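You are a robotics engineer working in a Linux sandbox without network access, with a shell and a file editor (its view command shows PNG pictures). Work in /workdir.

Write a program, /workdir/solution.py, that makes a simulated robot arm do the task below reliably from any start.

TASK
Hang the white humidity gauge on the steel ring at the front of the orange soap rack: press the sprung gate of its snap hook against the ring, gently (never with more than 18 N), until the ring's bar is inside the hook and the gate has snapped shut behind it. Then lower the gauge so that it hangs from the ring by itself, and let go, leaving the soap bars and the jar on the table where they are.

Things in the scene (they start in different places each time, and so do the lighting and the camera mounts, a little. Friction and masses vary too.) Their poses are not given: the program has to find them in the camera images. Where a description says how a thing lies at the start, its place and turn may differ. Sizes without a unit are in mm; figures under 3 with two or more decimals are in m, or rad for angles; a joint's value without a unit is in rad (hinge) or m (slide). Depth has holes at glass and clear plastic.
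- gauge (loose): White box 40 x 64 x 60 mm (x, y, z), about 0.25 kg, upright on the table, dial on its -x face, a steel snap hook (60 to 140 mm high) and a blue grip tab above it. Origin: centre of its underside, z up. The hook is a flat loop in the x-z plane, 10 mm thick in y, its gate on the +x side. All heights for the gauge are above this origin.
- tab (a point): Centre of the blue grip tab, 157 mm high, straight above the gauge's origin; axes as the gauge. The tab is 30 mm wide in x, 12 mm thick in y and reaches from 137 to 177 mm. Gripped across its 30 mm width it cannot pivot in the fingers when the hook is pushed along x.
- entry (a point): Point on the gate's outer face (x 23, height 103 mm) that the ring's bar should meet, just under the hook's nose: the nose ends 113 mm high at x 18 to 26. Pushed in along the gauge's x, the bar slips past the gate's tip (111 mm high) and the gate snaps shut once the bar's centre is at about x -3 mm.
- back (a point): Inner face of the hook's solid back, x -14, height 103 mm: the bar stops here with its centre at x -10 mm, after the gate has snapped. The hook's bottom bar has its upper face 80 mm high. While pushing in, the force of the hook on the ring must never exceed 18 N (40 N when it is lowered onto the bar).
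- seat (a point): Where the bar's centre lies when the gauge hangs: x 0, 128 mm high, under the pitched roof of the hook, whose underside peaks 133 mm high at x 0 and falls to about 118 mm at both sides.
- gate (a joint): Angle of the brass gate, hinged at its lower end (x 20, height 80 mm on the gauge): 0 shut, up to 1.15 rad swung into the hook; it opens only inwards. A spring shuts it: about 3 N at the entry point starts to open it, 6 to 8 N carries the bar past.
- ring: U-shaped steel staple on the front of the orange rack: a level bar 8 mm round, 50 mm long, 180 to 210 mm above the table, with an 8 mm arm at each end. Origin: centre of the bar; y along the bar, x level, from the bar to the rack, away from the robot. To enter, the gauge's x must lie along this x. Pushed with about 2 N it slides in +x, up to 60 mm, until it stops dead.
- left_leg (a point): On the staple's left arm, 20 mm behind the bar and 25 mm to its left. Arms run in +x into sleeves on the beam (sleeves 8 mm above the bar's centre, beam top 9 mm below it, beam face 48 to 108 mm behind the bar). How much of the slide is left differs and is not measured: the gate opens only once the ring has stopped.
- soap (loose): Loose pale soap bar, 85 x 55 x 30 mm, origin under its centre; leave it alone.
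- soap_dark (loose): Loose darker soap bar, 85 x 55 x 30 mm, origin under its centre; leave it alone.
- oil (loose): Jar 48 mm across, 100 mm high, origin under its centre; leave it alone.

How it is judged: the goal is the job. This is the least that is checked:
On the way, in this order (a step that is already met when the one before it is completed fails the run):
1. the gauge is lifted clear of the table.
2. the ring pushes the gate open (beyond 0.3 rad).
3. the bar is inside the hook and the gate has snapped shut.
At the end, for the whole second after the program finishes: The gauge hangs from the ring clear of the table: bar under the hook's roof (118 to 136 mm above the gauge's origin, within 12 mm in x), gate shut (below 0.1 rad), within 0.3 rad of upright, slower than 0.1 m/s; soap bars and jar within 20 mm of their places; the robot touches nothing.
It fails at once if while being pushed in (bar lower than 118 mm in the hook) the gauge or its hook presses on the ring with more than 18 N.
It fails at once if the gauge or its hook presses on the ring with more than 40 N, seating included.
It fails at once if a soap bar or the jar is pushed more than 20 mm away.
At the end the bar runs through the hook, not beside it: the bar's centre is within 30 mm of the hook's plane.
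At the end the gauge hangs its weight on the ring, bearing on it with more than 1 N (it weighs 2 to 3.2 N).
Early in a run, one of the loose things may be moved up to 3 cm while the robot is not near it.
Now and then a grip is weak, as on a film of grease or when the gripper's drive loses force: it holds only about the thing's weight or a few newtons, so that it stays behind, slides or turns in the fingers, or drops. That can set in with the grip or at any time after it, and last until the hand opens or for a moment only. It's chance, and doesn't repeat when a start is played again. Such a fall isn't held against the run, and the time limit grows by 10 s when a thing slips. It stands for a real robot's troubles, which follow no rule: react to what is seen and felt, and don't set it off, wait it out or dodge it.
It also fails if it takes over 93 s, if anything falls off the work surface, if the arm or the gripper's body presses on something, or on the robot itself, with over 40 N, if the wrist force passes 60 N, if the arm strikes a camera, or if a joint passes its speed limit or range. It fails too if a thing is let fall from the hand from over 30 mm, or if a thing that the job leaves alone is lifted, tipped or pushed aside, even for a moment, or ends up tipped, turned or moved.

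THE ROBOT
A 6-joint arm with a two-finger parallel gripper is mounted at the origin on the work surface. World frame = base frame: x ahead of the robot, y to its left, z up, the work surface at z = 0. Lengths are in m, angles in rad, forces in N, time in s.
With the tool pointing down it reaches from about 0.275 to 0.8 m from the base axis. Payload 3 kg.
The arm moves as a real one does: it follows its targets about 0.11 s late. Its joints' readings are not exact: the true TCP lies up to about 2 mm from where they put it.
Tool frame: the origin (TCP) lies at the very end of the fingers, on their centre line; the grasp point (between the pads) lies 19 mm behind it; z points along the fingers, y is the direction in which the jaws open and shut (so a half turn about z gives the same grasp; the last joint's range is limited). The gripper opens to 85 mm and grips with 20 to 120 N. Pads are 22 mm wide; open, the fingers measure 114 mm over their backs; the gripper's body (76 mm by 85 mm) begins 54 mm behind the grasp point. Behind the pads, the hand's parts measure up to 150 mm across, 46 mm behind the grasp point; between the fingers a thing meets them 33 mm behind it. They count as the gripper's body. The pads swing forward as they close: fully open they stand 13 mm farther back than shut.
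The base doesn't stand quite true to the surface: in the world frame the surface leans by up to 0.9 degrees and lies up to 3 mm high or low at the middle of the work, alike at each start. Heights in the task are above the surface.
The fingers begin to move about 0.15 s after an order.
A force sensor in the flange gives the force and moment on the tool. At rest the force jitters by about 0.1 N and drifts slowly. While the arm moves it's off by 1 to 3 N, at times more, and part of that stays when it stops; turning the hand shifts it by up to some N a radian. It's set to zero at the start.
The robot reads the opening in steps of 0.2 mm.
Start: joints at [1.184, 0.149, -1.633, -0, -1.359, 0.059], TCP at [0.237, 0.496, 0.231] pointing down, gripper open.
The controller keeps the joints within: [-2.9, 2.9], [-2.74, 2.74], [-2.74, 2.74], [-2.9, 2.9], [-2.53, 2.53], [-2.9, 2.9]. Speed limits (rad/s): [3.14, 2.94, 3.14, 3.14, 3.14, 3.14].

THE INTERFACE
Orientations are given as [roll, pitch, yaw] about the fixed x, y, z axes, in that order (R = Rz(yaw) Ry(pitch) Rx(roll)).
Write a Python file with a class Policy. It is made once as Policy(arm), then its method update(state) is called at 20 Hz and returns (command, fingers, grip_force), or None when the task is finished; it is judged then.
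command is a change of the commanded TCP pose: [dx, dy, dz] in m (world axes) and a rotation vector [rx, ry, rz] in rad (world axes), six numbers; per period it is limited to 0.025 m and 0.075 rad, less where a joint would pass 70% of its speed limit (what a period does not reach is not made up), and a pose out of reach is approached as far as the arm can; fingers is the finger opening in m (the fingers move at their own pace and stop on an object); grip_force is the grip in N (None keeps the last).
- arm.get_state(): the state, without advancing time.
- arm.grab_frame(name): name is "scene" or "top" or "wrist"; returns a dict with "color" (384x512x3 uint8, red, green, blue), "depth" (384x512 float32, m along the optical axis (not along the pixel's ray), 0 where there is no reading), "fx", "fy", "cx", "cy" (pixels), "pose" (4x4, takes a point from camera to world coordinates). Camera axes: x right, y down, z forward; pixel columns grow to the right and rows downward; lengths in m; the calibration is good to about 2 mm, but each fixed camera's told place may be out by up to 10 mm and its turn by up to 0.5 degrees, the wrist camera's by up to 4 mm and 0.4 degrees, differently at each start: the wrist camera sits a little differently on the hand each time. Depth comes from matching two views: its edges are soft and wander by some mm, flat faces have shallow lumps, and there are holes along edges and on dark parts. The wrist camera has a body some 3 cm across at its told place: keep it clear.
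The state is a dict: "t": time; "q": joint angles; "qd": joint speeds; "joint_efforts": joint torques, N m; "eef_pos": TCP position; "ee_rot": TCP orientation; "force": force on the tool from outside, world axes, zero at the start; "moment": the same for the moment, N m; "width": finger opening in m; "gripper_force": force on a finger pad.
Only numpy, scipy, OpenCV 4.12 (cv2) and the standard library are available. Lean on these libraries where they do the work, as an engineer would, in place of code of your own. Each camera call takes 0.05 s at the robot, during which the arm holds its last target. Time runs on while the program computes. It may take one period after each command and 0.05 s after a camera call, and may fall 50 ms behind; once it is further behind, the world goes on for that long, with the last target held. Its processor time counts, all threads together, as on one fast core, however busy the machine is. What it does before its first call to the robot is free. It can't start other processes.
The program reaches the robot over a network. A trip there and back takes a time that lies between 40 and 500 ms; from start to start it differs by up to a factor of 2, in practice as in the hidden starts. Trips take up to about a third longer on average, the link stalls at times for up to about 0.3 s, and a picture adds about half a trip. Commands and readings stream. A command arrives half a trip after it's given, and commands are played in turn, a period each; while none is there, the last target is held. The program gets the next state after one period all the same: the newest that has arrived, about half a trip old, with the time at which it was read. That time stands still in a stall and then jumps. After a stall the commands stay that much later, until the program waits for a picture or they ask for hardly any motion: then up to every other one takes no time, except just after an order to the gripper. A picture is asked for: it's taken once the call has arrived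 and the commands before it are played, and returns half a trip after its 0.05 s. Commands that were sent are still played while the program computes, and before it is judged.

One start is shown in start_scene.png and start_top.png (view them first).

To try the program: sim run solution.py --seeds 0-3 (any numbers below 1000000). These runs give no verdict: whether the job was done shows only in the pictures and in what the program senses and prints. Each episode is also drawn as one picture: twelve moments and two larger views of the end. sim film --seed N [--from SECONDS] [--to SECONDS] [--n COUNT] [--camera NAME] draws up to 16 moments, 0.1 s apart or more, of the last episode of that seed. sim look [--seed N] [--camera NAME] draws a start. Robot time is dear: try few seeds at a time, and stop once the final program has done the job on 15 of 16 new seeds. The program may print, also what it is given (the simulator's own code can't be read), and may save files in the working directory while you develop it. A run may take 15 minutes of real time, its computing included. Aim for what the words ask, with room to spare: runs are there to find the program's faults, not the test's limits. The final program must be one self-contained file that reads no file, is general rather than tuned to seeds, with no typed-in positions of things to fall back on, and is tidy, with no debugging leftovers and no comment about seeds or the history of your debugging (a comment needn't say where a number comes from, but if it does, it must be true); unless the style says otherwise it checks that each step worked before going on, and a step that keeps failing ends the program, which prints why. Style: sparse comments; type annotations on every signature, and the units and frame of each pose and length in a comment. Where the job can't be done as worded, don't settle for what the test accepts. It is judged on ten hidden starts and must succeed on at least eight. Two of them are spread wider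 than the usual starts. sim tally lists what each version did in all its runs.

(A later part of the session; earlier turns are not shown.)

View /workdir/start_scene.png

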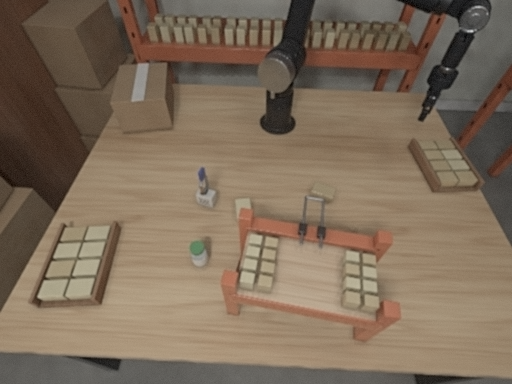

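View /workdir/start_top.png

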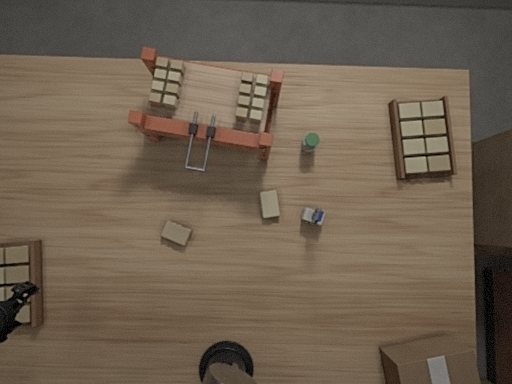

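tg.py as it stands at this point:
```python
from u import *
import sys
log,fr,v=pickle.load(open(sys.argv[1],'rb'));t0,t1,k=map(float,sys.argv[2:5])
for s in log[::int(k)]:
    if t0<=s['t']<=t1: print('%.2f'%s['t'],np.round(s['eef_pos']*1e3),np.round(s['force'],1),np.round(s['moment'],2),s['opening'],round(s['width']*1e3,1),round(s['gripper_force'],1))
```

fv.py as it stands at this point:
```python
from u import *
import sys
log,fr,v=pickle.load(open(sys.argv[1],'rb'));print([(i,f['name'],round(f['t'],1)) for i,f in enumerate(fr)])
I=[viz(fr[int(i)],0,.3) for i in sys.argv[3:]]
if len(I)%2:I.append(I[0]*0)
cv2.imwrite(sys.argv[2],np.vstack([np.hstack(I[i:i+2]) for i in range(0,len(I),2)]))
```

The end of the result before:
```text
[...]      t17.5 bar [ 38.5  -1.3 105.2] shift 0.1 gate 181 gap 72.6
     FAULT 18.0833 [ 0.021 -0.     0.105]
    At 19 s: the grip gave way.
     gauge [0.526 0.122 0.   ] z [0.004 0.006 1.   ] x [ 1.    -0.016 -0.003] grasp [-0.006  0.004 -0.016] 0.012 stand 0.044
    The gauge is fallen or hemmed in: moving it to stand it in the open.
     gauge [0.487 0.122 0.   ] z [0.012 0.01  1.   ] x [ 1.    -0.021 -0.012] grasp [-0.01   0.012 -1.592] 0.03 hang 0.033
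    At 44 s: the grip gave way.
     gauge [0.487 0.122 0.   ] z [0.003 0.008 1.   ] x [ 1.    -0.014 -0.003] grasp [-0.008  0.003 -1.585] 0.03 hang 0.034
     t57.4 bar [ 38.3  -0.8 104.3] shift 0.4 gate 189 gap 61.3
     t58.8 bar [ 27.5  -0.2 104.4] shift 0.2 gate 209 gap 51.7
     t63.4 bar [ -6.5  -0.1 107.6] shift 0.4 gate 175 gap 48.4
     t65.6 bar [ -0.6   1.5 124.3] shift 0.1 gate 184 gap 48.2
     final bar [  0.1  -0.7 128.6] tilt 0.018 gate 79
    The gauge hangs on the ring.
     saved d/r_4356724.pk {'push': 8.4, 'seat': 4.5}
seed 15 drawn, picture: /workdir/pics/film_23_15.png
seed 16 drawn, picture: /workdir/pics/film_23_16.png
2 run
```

```bash
cd /workdir; python3 tg.py d/r_4356724.pk 42 46 3; cat > fault2.py <<'E'

class Policy(Policy):
    done=False
    def clip_on(s):
        if s.done:
            yield from super().clip_on();return
        s.done=True
        g=s.ring.bar@pose((X,0,0));g[2,3]=s.table+.045
        yield from s.shift(g,.1)
        g=g@pose(angles=ANG);yield from s.shift(g,.1)
        g[2,3]=s.table+.022;yield from s.shift(g,.1)
        s.opening=.085;yield from s.wait(.5)
        yield from s.move(s.target@pose(-.05*UP));s.opening=0;yield from s.wait(.5)
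        raise Failure('FAULT')
E
(cat solution.py devtail.py fault2.py; echo "X=-.06;ANG=(0,-.65,0)") > dev1.py; (cat solution.py devtail.py fault2.py; echo "X=-.1;ANG=(.8,0,.3)") > dev2.py; sim run dev1.py --seeds 17; sim run dev2.py --seeds 18
```

View /workdir/pics/film_23_16.png

```text
42.08 [500. 103. 211.] [-1.7  4.5 -0.1] [ 0.2   0.05 -0.07] 0.054 53.9 0.0
42.23 [500. 103. 209.] [-0.7  5.1  0.4] [ 0.21  0.02 -0.09] 0.054 53.9 0.0
42.39 [497. 108. 201.] [-1.6  4.3  0.6] [ 0.18  0.07 -0.06] 0.054 53.9 0.0
42.54 [492. 119. 192.] [-1.5  4.4  0.1] [ 0.21  0.07 -0.06] 0.054 53.9 0.0
42.69 [489. 124. 188.] [-1.2  4.   0. ] [ 0.18  0.05 -0.06] 0.054 53.9 0.0
42.84 [490. 124. 186.] [-2.3  4.4  0.3] [ 0.21  0.08 -0.04] 0.054 53.9 0.0
42.99 [490. 124. 176.] [-1.6  4.  -0.4] [ 0.18  0.04 -0.07] 0.054 53.9 0.0
43.13 [489. 124. 164.] [-2.   4.5  1. ] [ 0.21  0.08 -0.06] 0.054 53.9 0.0
43.29 [489. 124. 150.] [-1.6  5.3  0.4] [ 0.22  0.08 -0.07] 0.0 53.9 0.0
43.44 [489. 124. 143.] [-1.7  4.  -0.1] [ 0.19  0.05 -0.06] 0.0 53.9 0.0
43.59 [489. 124. 143.] [-1.3  4.5  0.2] [ 0.21  0.05 -0.07] 0.0 53.9 0.0
43.74 [489. 124. 143.] [-1.3  4.6 -0.1] [ 0.2   0.04 -0.07] 0.0 40.7 0.0
43.89 [489. 124. 143.] [-2.4  5.6 13.5] [ 0.25  0.18 -0.06] 0.0 28.8 70.5
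44.04 [489. 124. 143.] [-1.6  5.1  1.9] [ 0.24  0.04 -0.08] 0.0 28.8 69.6
44.19 [489. 124. 143.] [-2.1  4.5 -1.1] [ 0.18  0.12 -0.07] 0.0 29.9 8.6
44.34 [489. 124. 143.] [-2.   4.5 -0.8] [ 0.18  0.09 -0.07] 0.0 29.9 8.5
44.84 [489. 124. 143.] [-1.1  5.1  0.1] [ 0.25 -0.17 -0.07] 0.0 29.9 8.5
44.99 [488. 123. 143.] [-1.6  5.4  5. ] [ 0.3  -0.28 -0.05] 0.054 29.6 28.9
45.14 [488. 123. 143.] [-0.9  5.4  4. ] [ 0.3  -0.29 -0.05] 0.054 29.6 28.8
45.28 [488. 123. 143.] [-1.6  4.8 -0.4] [ 0.22  0.05 -0.08] 0.054 35.5 0.0
45.44 [488. 123. 144.] [-0.9  4.7  0.5] [ 0.2   0.03 -0.08] 0.054 53.9 0.0
45.58 [488. 123. 144.] [-1.1  4.4  0.5] [ 0.23  0.04 -0.07] 0.054 53.9 0.0
45.74 [488. 123. 144.] [-1.3  4.6  0.4] [ 0.21  0.04 -0.09] 0.054 53.9 0.0
45.89 [489. 124. 144.] [-1.9  4.7 -0.5] [ 0.2   0.05 -0.06] 0.054 53.9 0.0
seed 17: ran (93.48 s, 0.25 s of it while the program computed)
  peaks (forces smoothed over 0.04 s; joint_speed as a share of its limit): {'wrist_N': 14.54, 'joint_speed': 0.45}
  printed:
     gauge [ 0.517 -0.385  0.006] z [0.011 0.008 1.   ] x [ 0.965  0.263 -0.013] grasp [-0.008  0.011 -1.304] 0.03 hang 0.162
    At 21 s: FAULT.
     gauge [0.49  0.083 0.021] z [-0.999  0.012  0.04 ] x [-0.04  -0.009 -0.999] grasp [-0.009  0.039 -0.012] 0.012 lay 0.055
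    The gauge is fallen or hemmed in: moving it to lay it in the open.
     gauge [0.392 0.074 0.023] z [-0.017 -0.999  0.035] x [-0.013 -0.035 -0.999] grasp [ 0.736 -0.003 -1.593] 0.012 stand 0.028
    The gauge is fallen or hemmed in: moving it to stand it in the open.
     gauge [0.403 0.046 0.002] z [0.011 0.019 1.   ] x [-0.02   1.    -0.018] grasp [-0.019  0.011  0.02 ] 0.03 hang 0.103
     t77.7 bar [ 40.    0.8 105.6] shift 0.1 gate 170 gap 96.3
     t80.3 bar [ 26.8  -0.  104.9] shift 0.1 gate 188 gap 51.7
     t84.8 bar [ -5.4  -0.2 107.7] shift 0.6 gate 166 gap 48.0
     t87.1 bar [ -0.1   1.5 124.4] shift 0.1 gate 163 gap 47.9
     final bar [  0.2   0.  128.7] tilt 0.024 gate 73
    The gauge hangs on the ring.
     saved d/r_4633142.pk {'push': 9.8, 'seat': 9.5}
seed 17 drawn, picture: /workdir/pics/film_24_17.png
1 run
seed 18: ran (43.03 s, 0.59 s of it while the program computed)
  peaks (forces smoothed over 0.04 s; joint_speed as a share of its limit): {'wrist_N': 16.98, 'joint_speed': 0.35}
  printed:
     gauge [ 0.366 -0.335  0.007] z [0.004 0.007 1.   ] x [ 1.    -0.018 -0.004] grasp [-0.007  0.004 -1.589] 0.03 hang 0.215
    At 23 s: FAULT.
    At 30 s: what is seen does not match the gauge.
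    At 33 s: what is seen does not match the gauge.
    At 36 s: what is seen does not match the gauge.
    At 38 s: what is seen does not match the gauge.
    At 41 s: what is seen does not match the gauge.
    Giving up: the gauge is not on the ring after 6 attempts; last problem: what is seen does not match the gauge.
     saved d/r_4494356.pk {}
seed 18 drawn, picture: /workdir/pics/film_25_18.png
1 run
```

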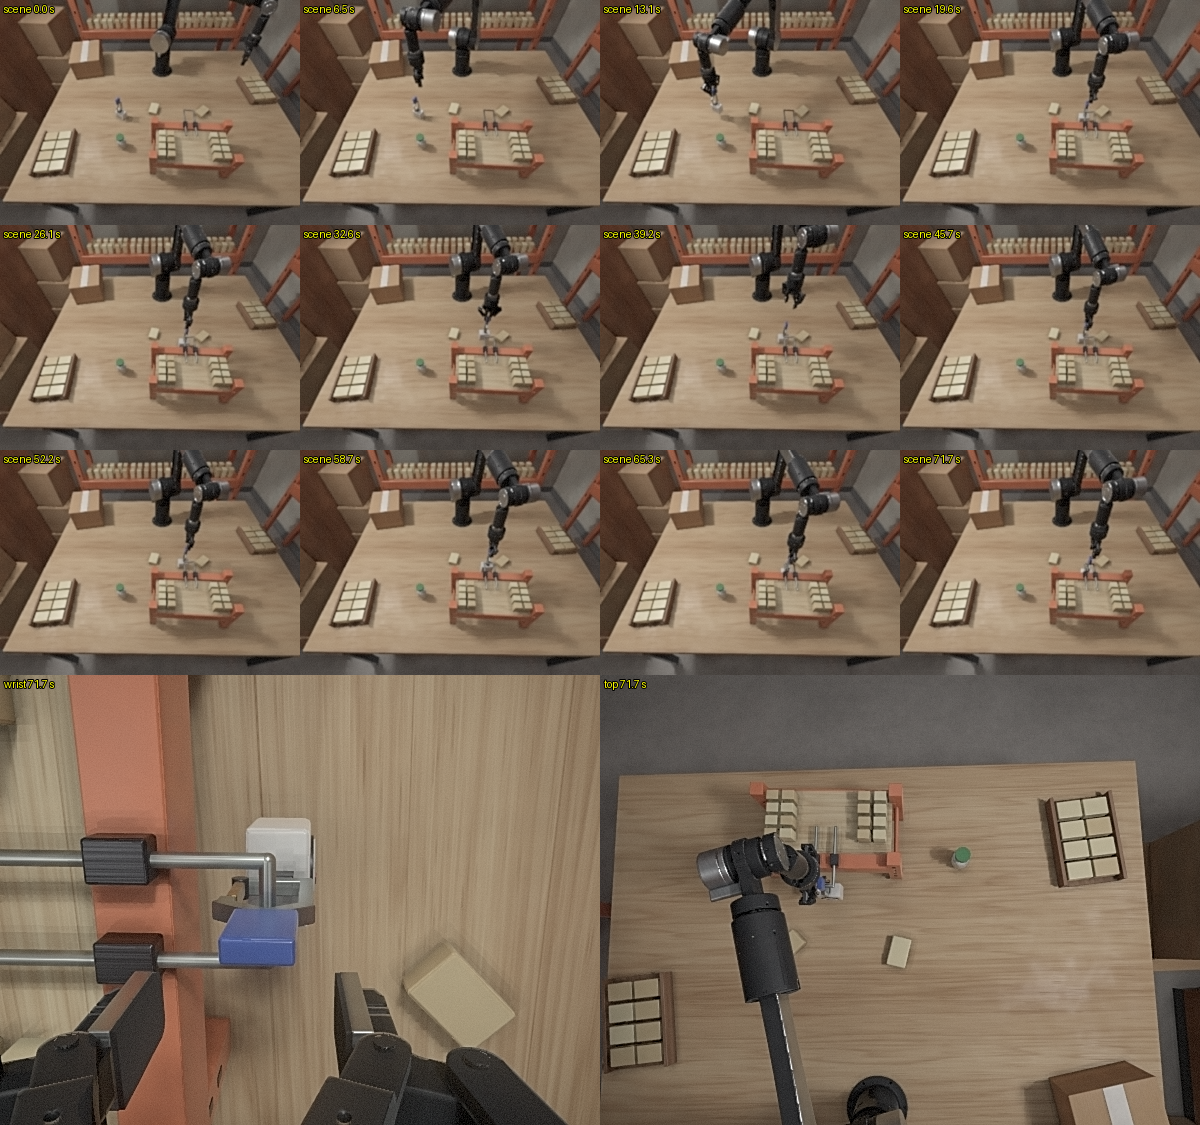

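```bash
cd /workdir; python3 fv.py d/r_4494356.pk m.png 7 8 9 10; python3 fv.py d/r_4633142.pk m1.png 7; python3 tg.py d/r_4633142.pk 20 80 20
```

View /workdir/m.png

```text
[(0, 'wrist', 0.3), (1, 'top', 0.7), (2, 'wrist', 5.2), (3, 'wrist', 8.1), (4, 'wrist', 9.3), (5, 'wrist', 13.5), (6, 'wrist', 23.8), (7, 'wrist', 26.3), (8, 'wrist', 28.0), (9, 'top', 28.4), (10, 'wrist', 30.2), (11, 'wrist', 31.0), (12, 'wrist', 31.7), (13, 'wrist', 32.9), (14, 'wrist', 33.6), (15, 'wrist', 34.4), (16, 'wrist', 35.5), (17, 'wrist', 36.3), (18, 'wrist', 37.0), (19, 'wrist', 38.1), (20, 'wrist', 38.9), (21, 'wrist', 39.6), (22, 'wrist', 40.7), (23, 'wrist', 41.5)]
[(0, 'wrist', 0.3), (1, 'top', 0.7), (2, 'wrist', 5.0), (3, 'wrist', 7.5), (4, 'wrist', 9.0), (5, 'wrist', 12.4), (6, 'wrist', 22.0), (7, 'wrist', 24.5), (8, 'wrist', 26.0), (9, 'wrist', 27.7), (10, 'wrist', 29.1), (11, 'wrist', 38.6), (12, 'wrist', 42.9), (13, 'wrist', 45.2), (14, 'wrist', 49.1), (15, 'wrist', 50.6), (16, 'wrist', 59.0), (17, 'wrist', 63.3), (18, 'wrist', 65.0), (19, 'wrist', 66.9), (20, 'wrist', 69.4), (21, 'wrist', 72.8), (22, 'wrist', 77.7), (23, 'wrist', 80.2), (24, 'wrist', 84.8), (25, 'wrist', 87.0), (26, 'wrist', 91.9)]
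20.38 [431.  82. 143.] [ 1.4 -2.9  1. ] [0.03 0.55 0.08] 0.085 47.1 0.2
21.38 [402.  81. 183.] [ 2.3 -2.7  0.9] [0.06 0.49 0.12] 0 75.0 0.0
22.87 [401.  82. 183.] [ 1.5 -2.8  0.9] [0.05 0.46 0.13] 0.054 53.9 0.0
23.86 [377.  81. 207.] [ 1.6 -3.4  1.3] [0.06 0.48 0.13] 0.054 53.9 0.0
25.29 [365.  82. 263.] [ 2.6 -3.1  0.1] [0.04 0.45 0.11] 0.054 53.9 0.0
26.72 [357.  84. 302.] [ 1.5 -2.1  2.1] [0.07 0.43 0.13] 0.054 53.9 0.0
28.13 [331.  73. 300.] [ 1.  -2.   0.5] [0.1  0.09 0.06] 0.054 53.9 0.0
29.56 [390.  85. 270.] [ 1.3 -2.8  0.4] [0.11 0.07 0.1 ] 0.054 53.9 0.0
30.55 [366.  83. 273.] [ 2.8 -1.1 -0.1] [0.06 0.09 0.09] 0.054 53.9 0.0
31.55 [335.  84. 266.] [ 1.9 -0.9  1.1] [0.01 0.11 0.1 ] 0.054 53.9 0.0
32.56 [336.  85.  91.] [1.5 0.4 0.7] [-0.03  0.07  0.07] 0.054 53.9 0.0
33.56 [332.  85.  21.] [ 1.4 -0.8  0.1] [0.02 0.06 0.06] 0.0 53.9 0.0
34.56 [333.  85.  20.] [ 0.7 -0.3  3.4] [-0.01  0.08  0.06] 0.0 9.9 91.1
35.56 [323.  81.  68.] [ 3.   0.7 -1.5] [-0.01  0.32  0.08] 0.0 9.9 90.6
36.56 [273.  18.  65.] [ 0.6 -1.  -2.2] [-0.07  0.3   0.03] 0.0 9.9 90.6
37.56 [322. -52.  66.] [ 0.3  1.  -1.8] [-0.22  0.17  0.03] 0.0 9.9 90.6
38.98 [390. -82.  66.] [-0.9  0.5 -2.1] [-0.27 -0.02  0.01] 0.0 9.9 90.6
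39.98 [390. -82.  33.] [-0.4  0.5 -2.1] [-0.27 -0.    0.01] 0.0 9.9 90.6
40.98 [390. -82.  24.] [-0.5  0.8  0.8] [-0.   -0.03  0.02] 0.054 29.4 0.0
41.98 [385. -82.  37.] [-0.2  0.1 -0.3] [ 0.03  0.02 -0.01] 0.054 53.9 0.0
43.48 [389. -79.  90.] [-0.2 -0.1 -0.6] [ 0.05 -0.01 -0.02] 0.054 53.9 0.0
44.48 [390. -79. 270.] [-0.4  0.   1.4] [ 0.02 -0.05 -0.01] 0.054 53.9 0.0
45.91 [390. -79. 301.] [ 0.6 -0.1 -0.2] [0.03 0.04 0.01] 0.054 53.9 0.0
46.91 [390. -77. 303.] [ 1.6 -0.1 -0.6] [0.   0.06 0.05] 0.054 53.9 0.0
47.91 [391. -78. 304.] [ 1.6 -1.1  0.9] [0.02 0.12 0.06] 0.054 53.9 0.0
49.33 [390. -83. 301.] [ 1.9 -2.3  1.4] [0.09 0.12 0.05] 0.054 53.9 0.0
50.84 [393. -26. 271.] [ 1.5 -3.5  0.5] [0.14 0.06 0.12] 0.054 53.9 0.0
51.84 [390. -90. 270.] [ 1.  -2.1 -0.1] [-0.34  0.04  0.08] 0.054 53.9 0.0
52.84 [ 391. -106.  174.] [ 2.  -1.6  0.6] [-0.39  0.09  0.09] 0.054 53.9 0.0
53.84 [ 389. -105.   51.] [ 1.4 -2.4 -0.1] [-0.38  0.06  0.11] 0.054 53.9 0.0
54.84 [389. -77.  23.] [ 4.1 -3.5  1.3] [-0.16 -0.13  0.01] 0.0 10.4 80.5
55.84 [390. -77.  60.] [ 2.1 -2.8 -2.6] [-0.98  0.08  0.12] 0.0 10.2 88.7
56.84 [393. -71.  93.] [ 0.7 -1.7 -3.3] [-0.89  0.03  0.09] 0.0 10.2 88.6
57.84 [395. -33. 169.] [ 1.5 -3.5 -2.8] [0.02 0.08 0.06] 0.0 10.2 88.5
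59.27 [395.  40. 200.] [ 1.4 -2.3 -1. ] [0.94 0.07 0.03] 0.0 10.2 88.6
60.27 [401.  43. 166.] [ 1.9 -2.6 -0.5] [0.96 0.11 0.02] 0.0 10.2 88.6
61.26 [400.  43. 155.] [ 0.6 -2.1 -0.5] [0.96 0.08 0.04] 0.054 10.2 88.6
62.27 [400.  44. 156.] [ 1.8 -2.8  0.8] [0.61 0.09 0.02] 0.054 53.9 0.0
63.69 [401.  86. 197.] [ 1.8 -3.3  1.7] [0.6  0.08 0.05] 0.054 53.9 0.0
65.11 [401.  86. 300.] [ 1.9 -3.3  2. ] [0.61 0.09 0.05] 0.054 53.9 0.0
66.11 [403.  56. 305.] [ 2.  -2.   0.9] [0.26 0.09 0.04] 0.054 53.9 0.0
67.51 [403.  42. 297.] [ 1.5 -3.1  1.2] [0.11 0.1  0.09] 0.054 53.9 0.0
68.52 [418.  51. 238.] [ 3.8 -1.6  1.6] [0.04 0.13 0.11] 0.054 53.9 0.0
69.94 [422.  56. 210.] [ 2.9 -0.4  1.2] [0.01 0.08 0.09] 0.054 53.9 0.0
70.94 [405.  50. 157.] [ 2.  -0.5 -0.1] [0.03 0.07 0.07] 0.0 53.9 0.0
71.93 [405.  48. 145.] [ 0.8  0.7 15.1] [0.3  0.39 0.06] 0.0 28.8 69.7
73.37 [404.  48. 165.] [ 1.9 -0.4 -1.9] [0.02 0.08 0.08] 0.0 28.8 69.1
74.37 [405.  48. 173.] [ 2.6 -1.3 -2.5] [0.07 0.08 0.1 ] 0.0 28.8 69.1
75.37 [407.  46. 175.] [ 1.3 -2.6 -2.3] [0.07 0.09 0.06] 0.0 28.8 69.1
76.37 [506.  72. 170.] [ 2.3 -3.9 -1.9] [0.16 0.06 0.11] 0.0 28.8 69.2
77.79 [536.  76. 235.] [ 1.8 -3.4 -2.8] [0.1  0.08 0.09] 0.0 28.8 69.2
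78.79 [558.  75. 235.] [-1.7 -2.9 -1.4] [0.09 0.57 0.1 ] 0.0 28.8 69.3
79.78 [592.  75. 236.] [-0.5 -3.  -2.2] [0.04 0.49 0.08] 0.0 28.8 69.3
```

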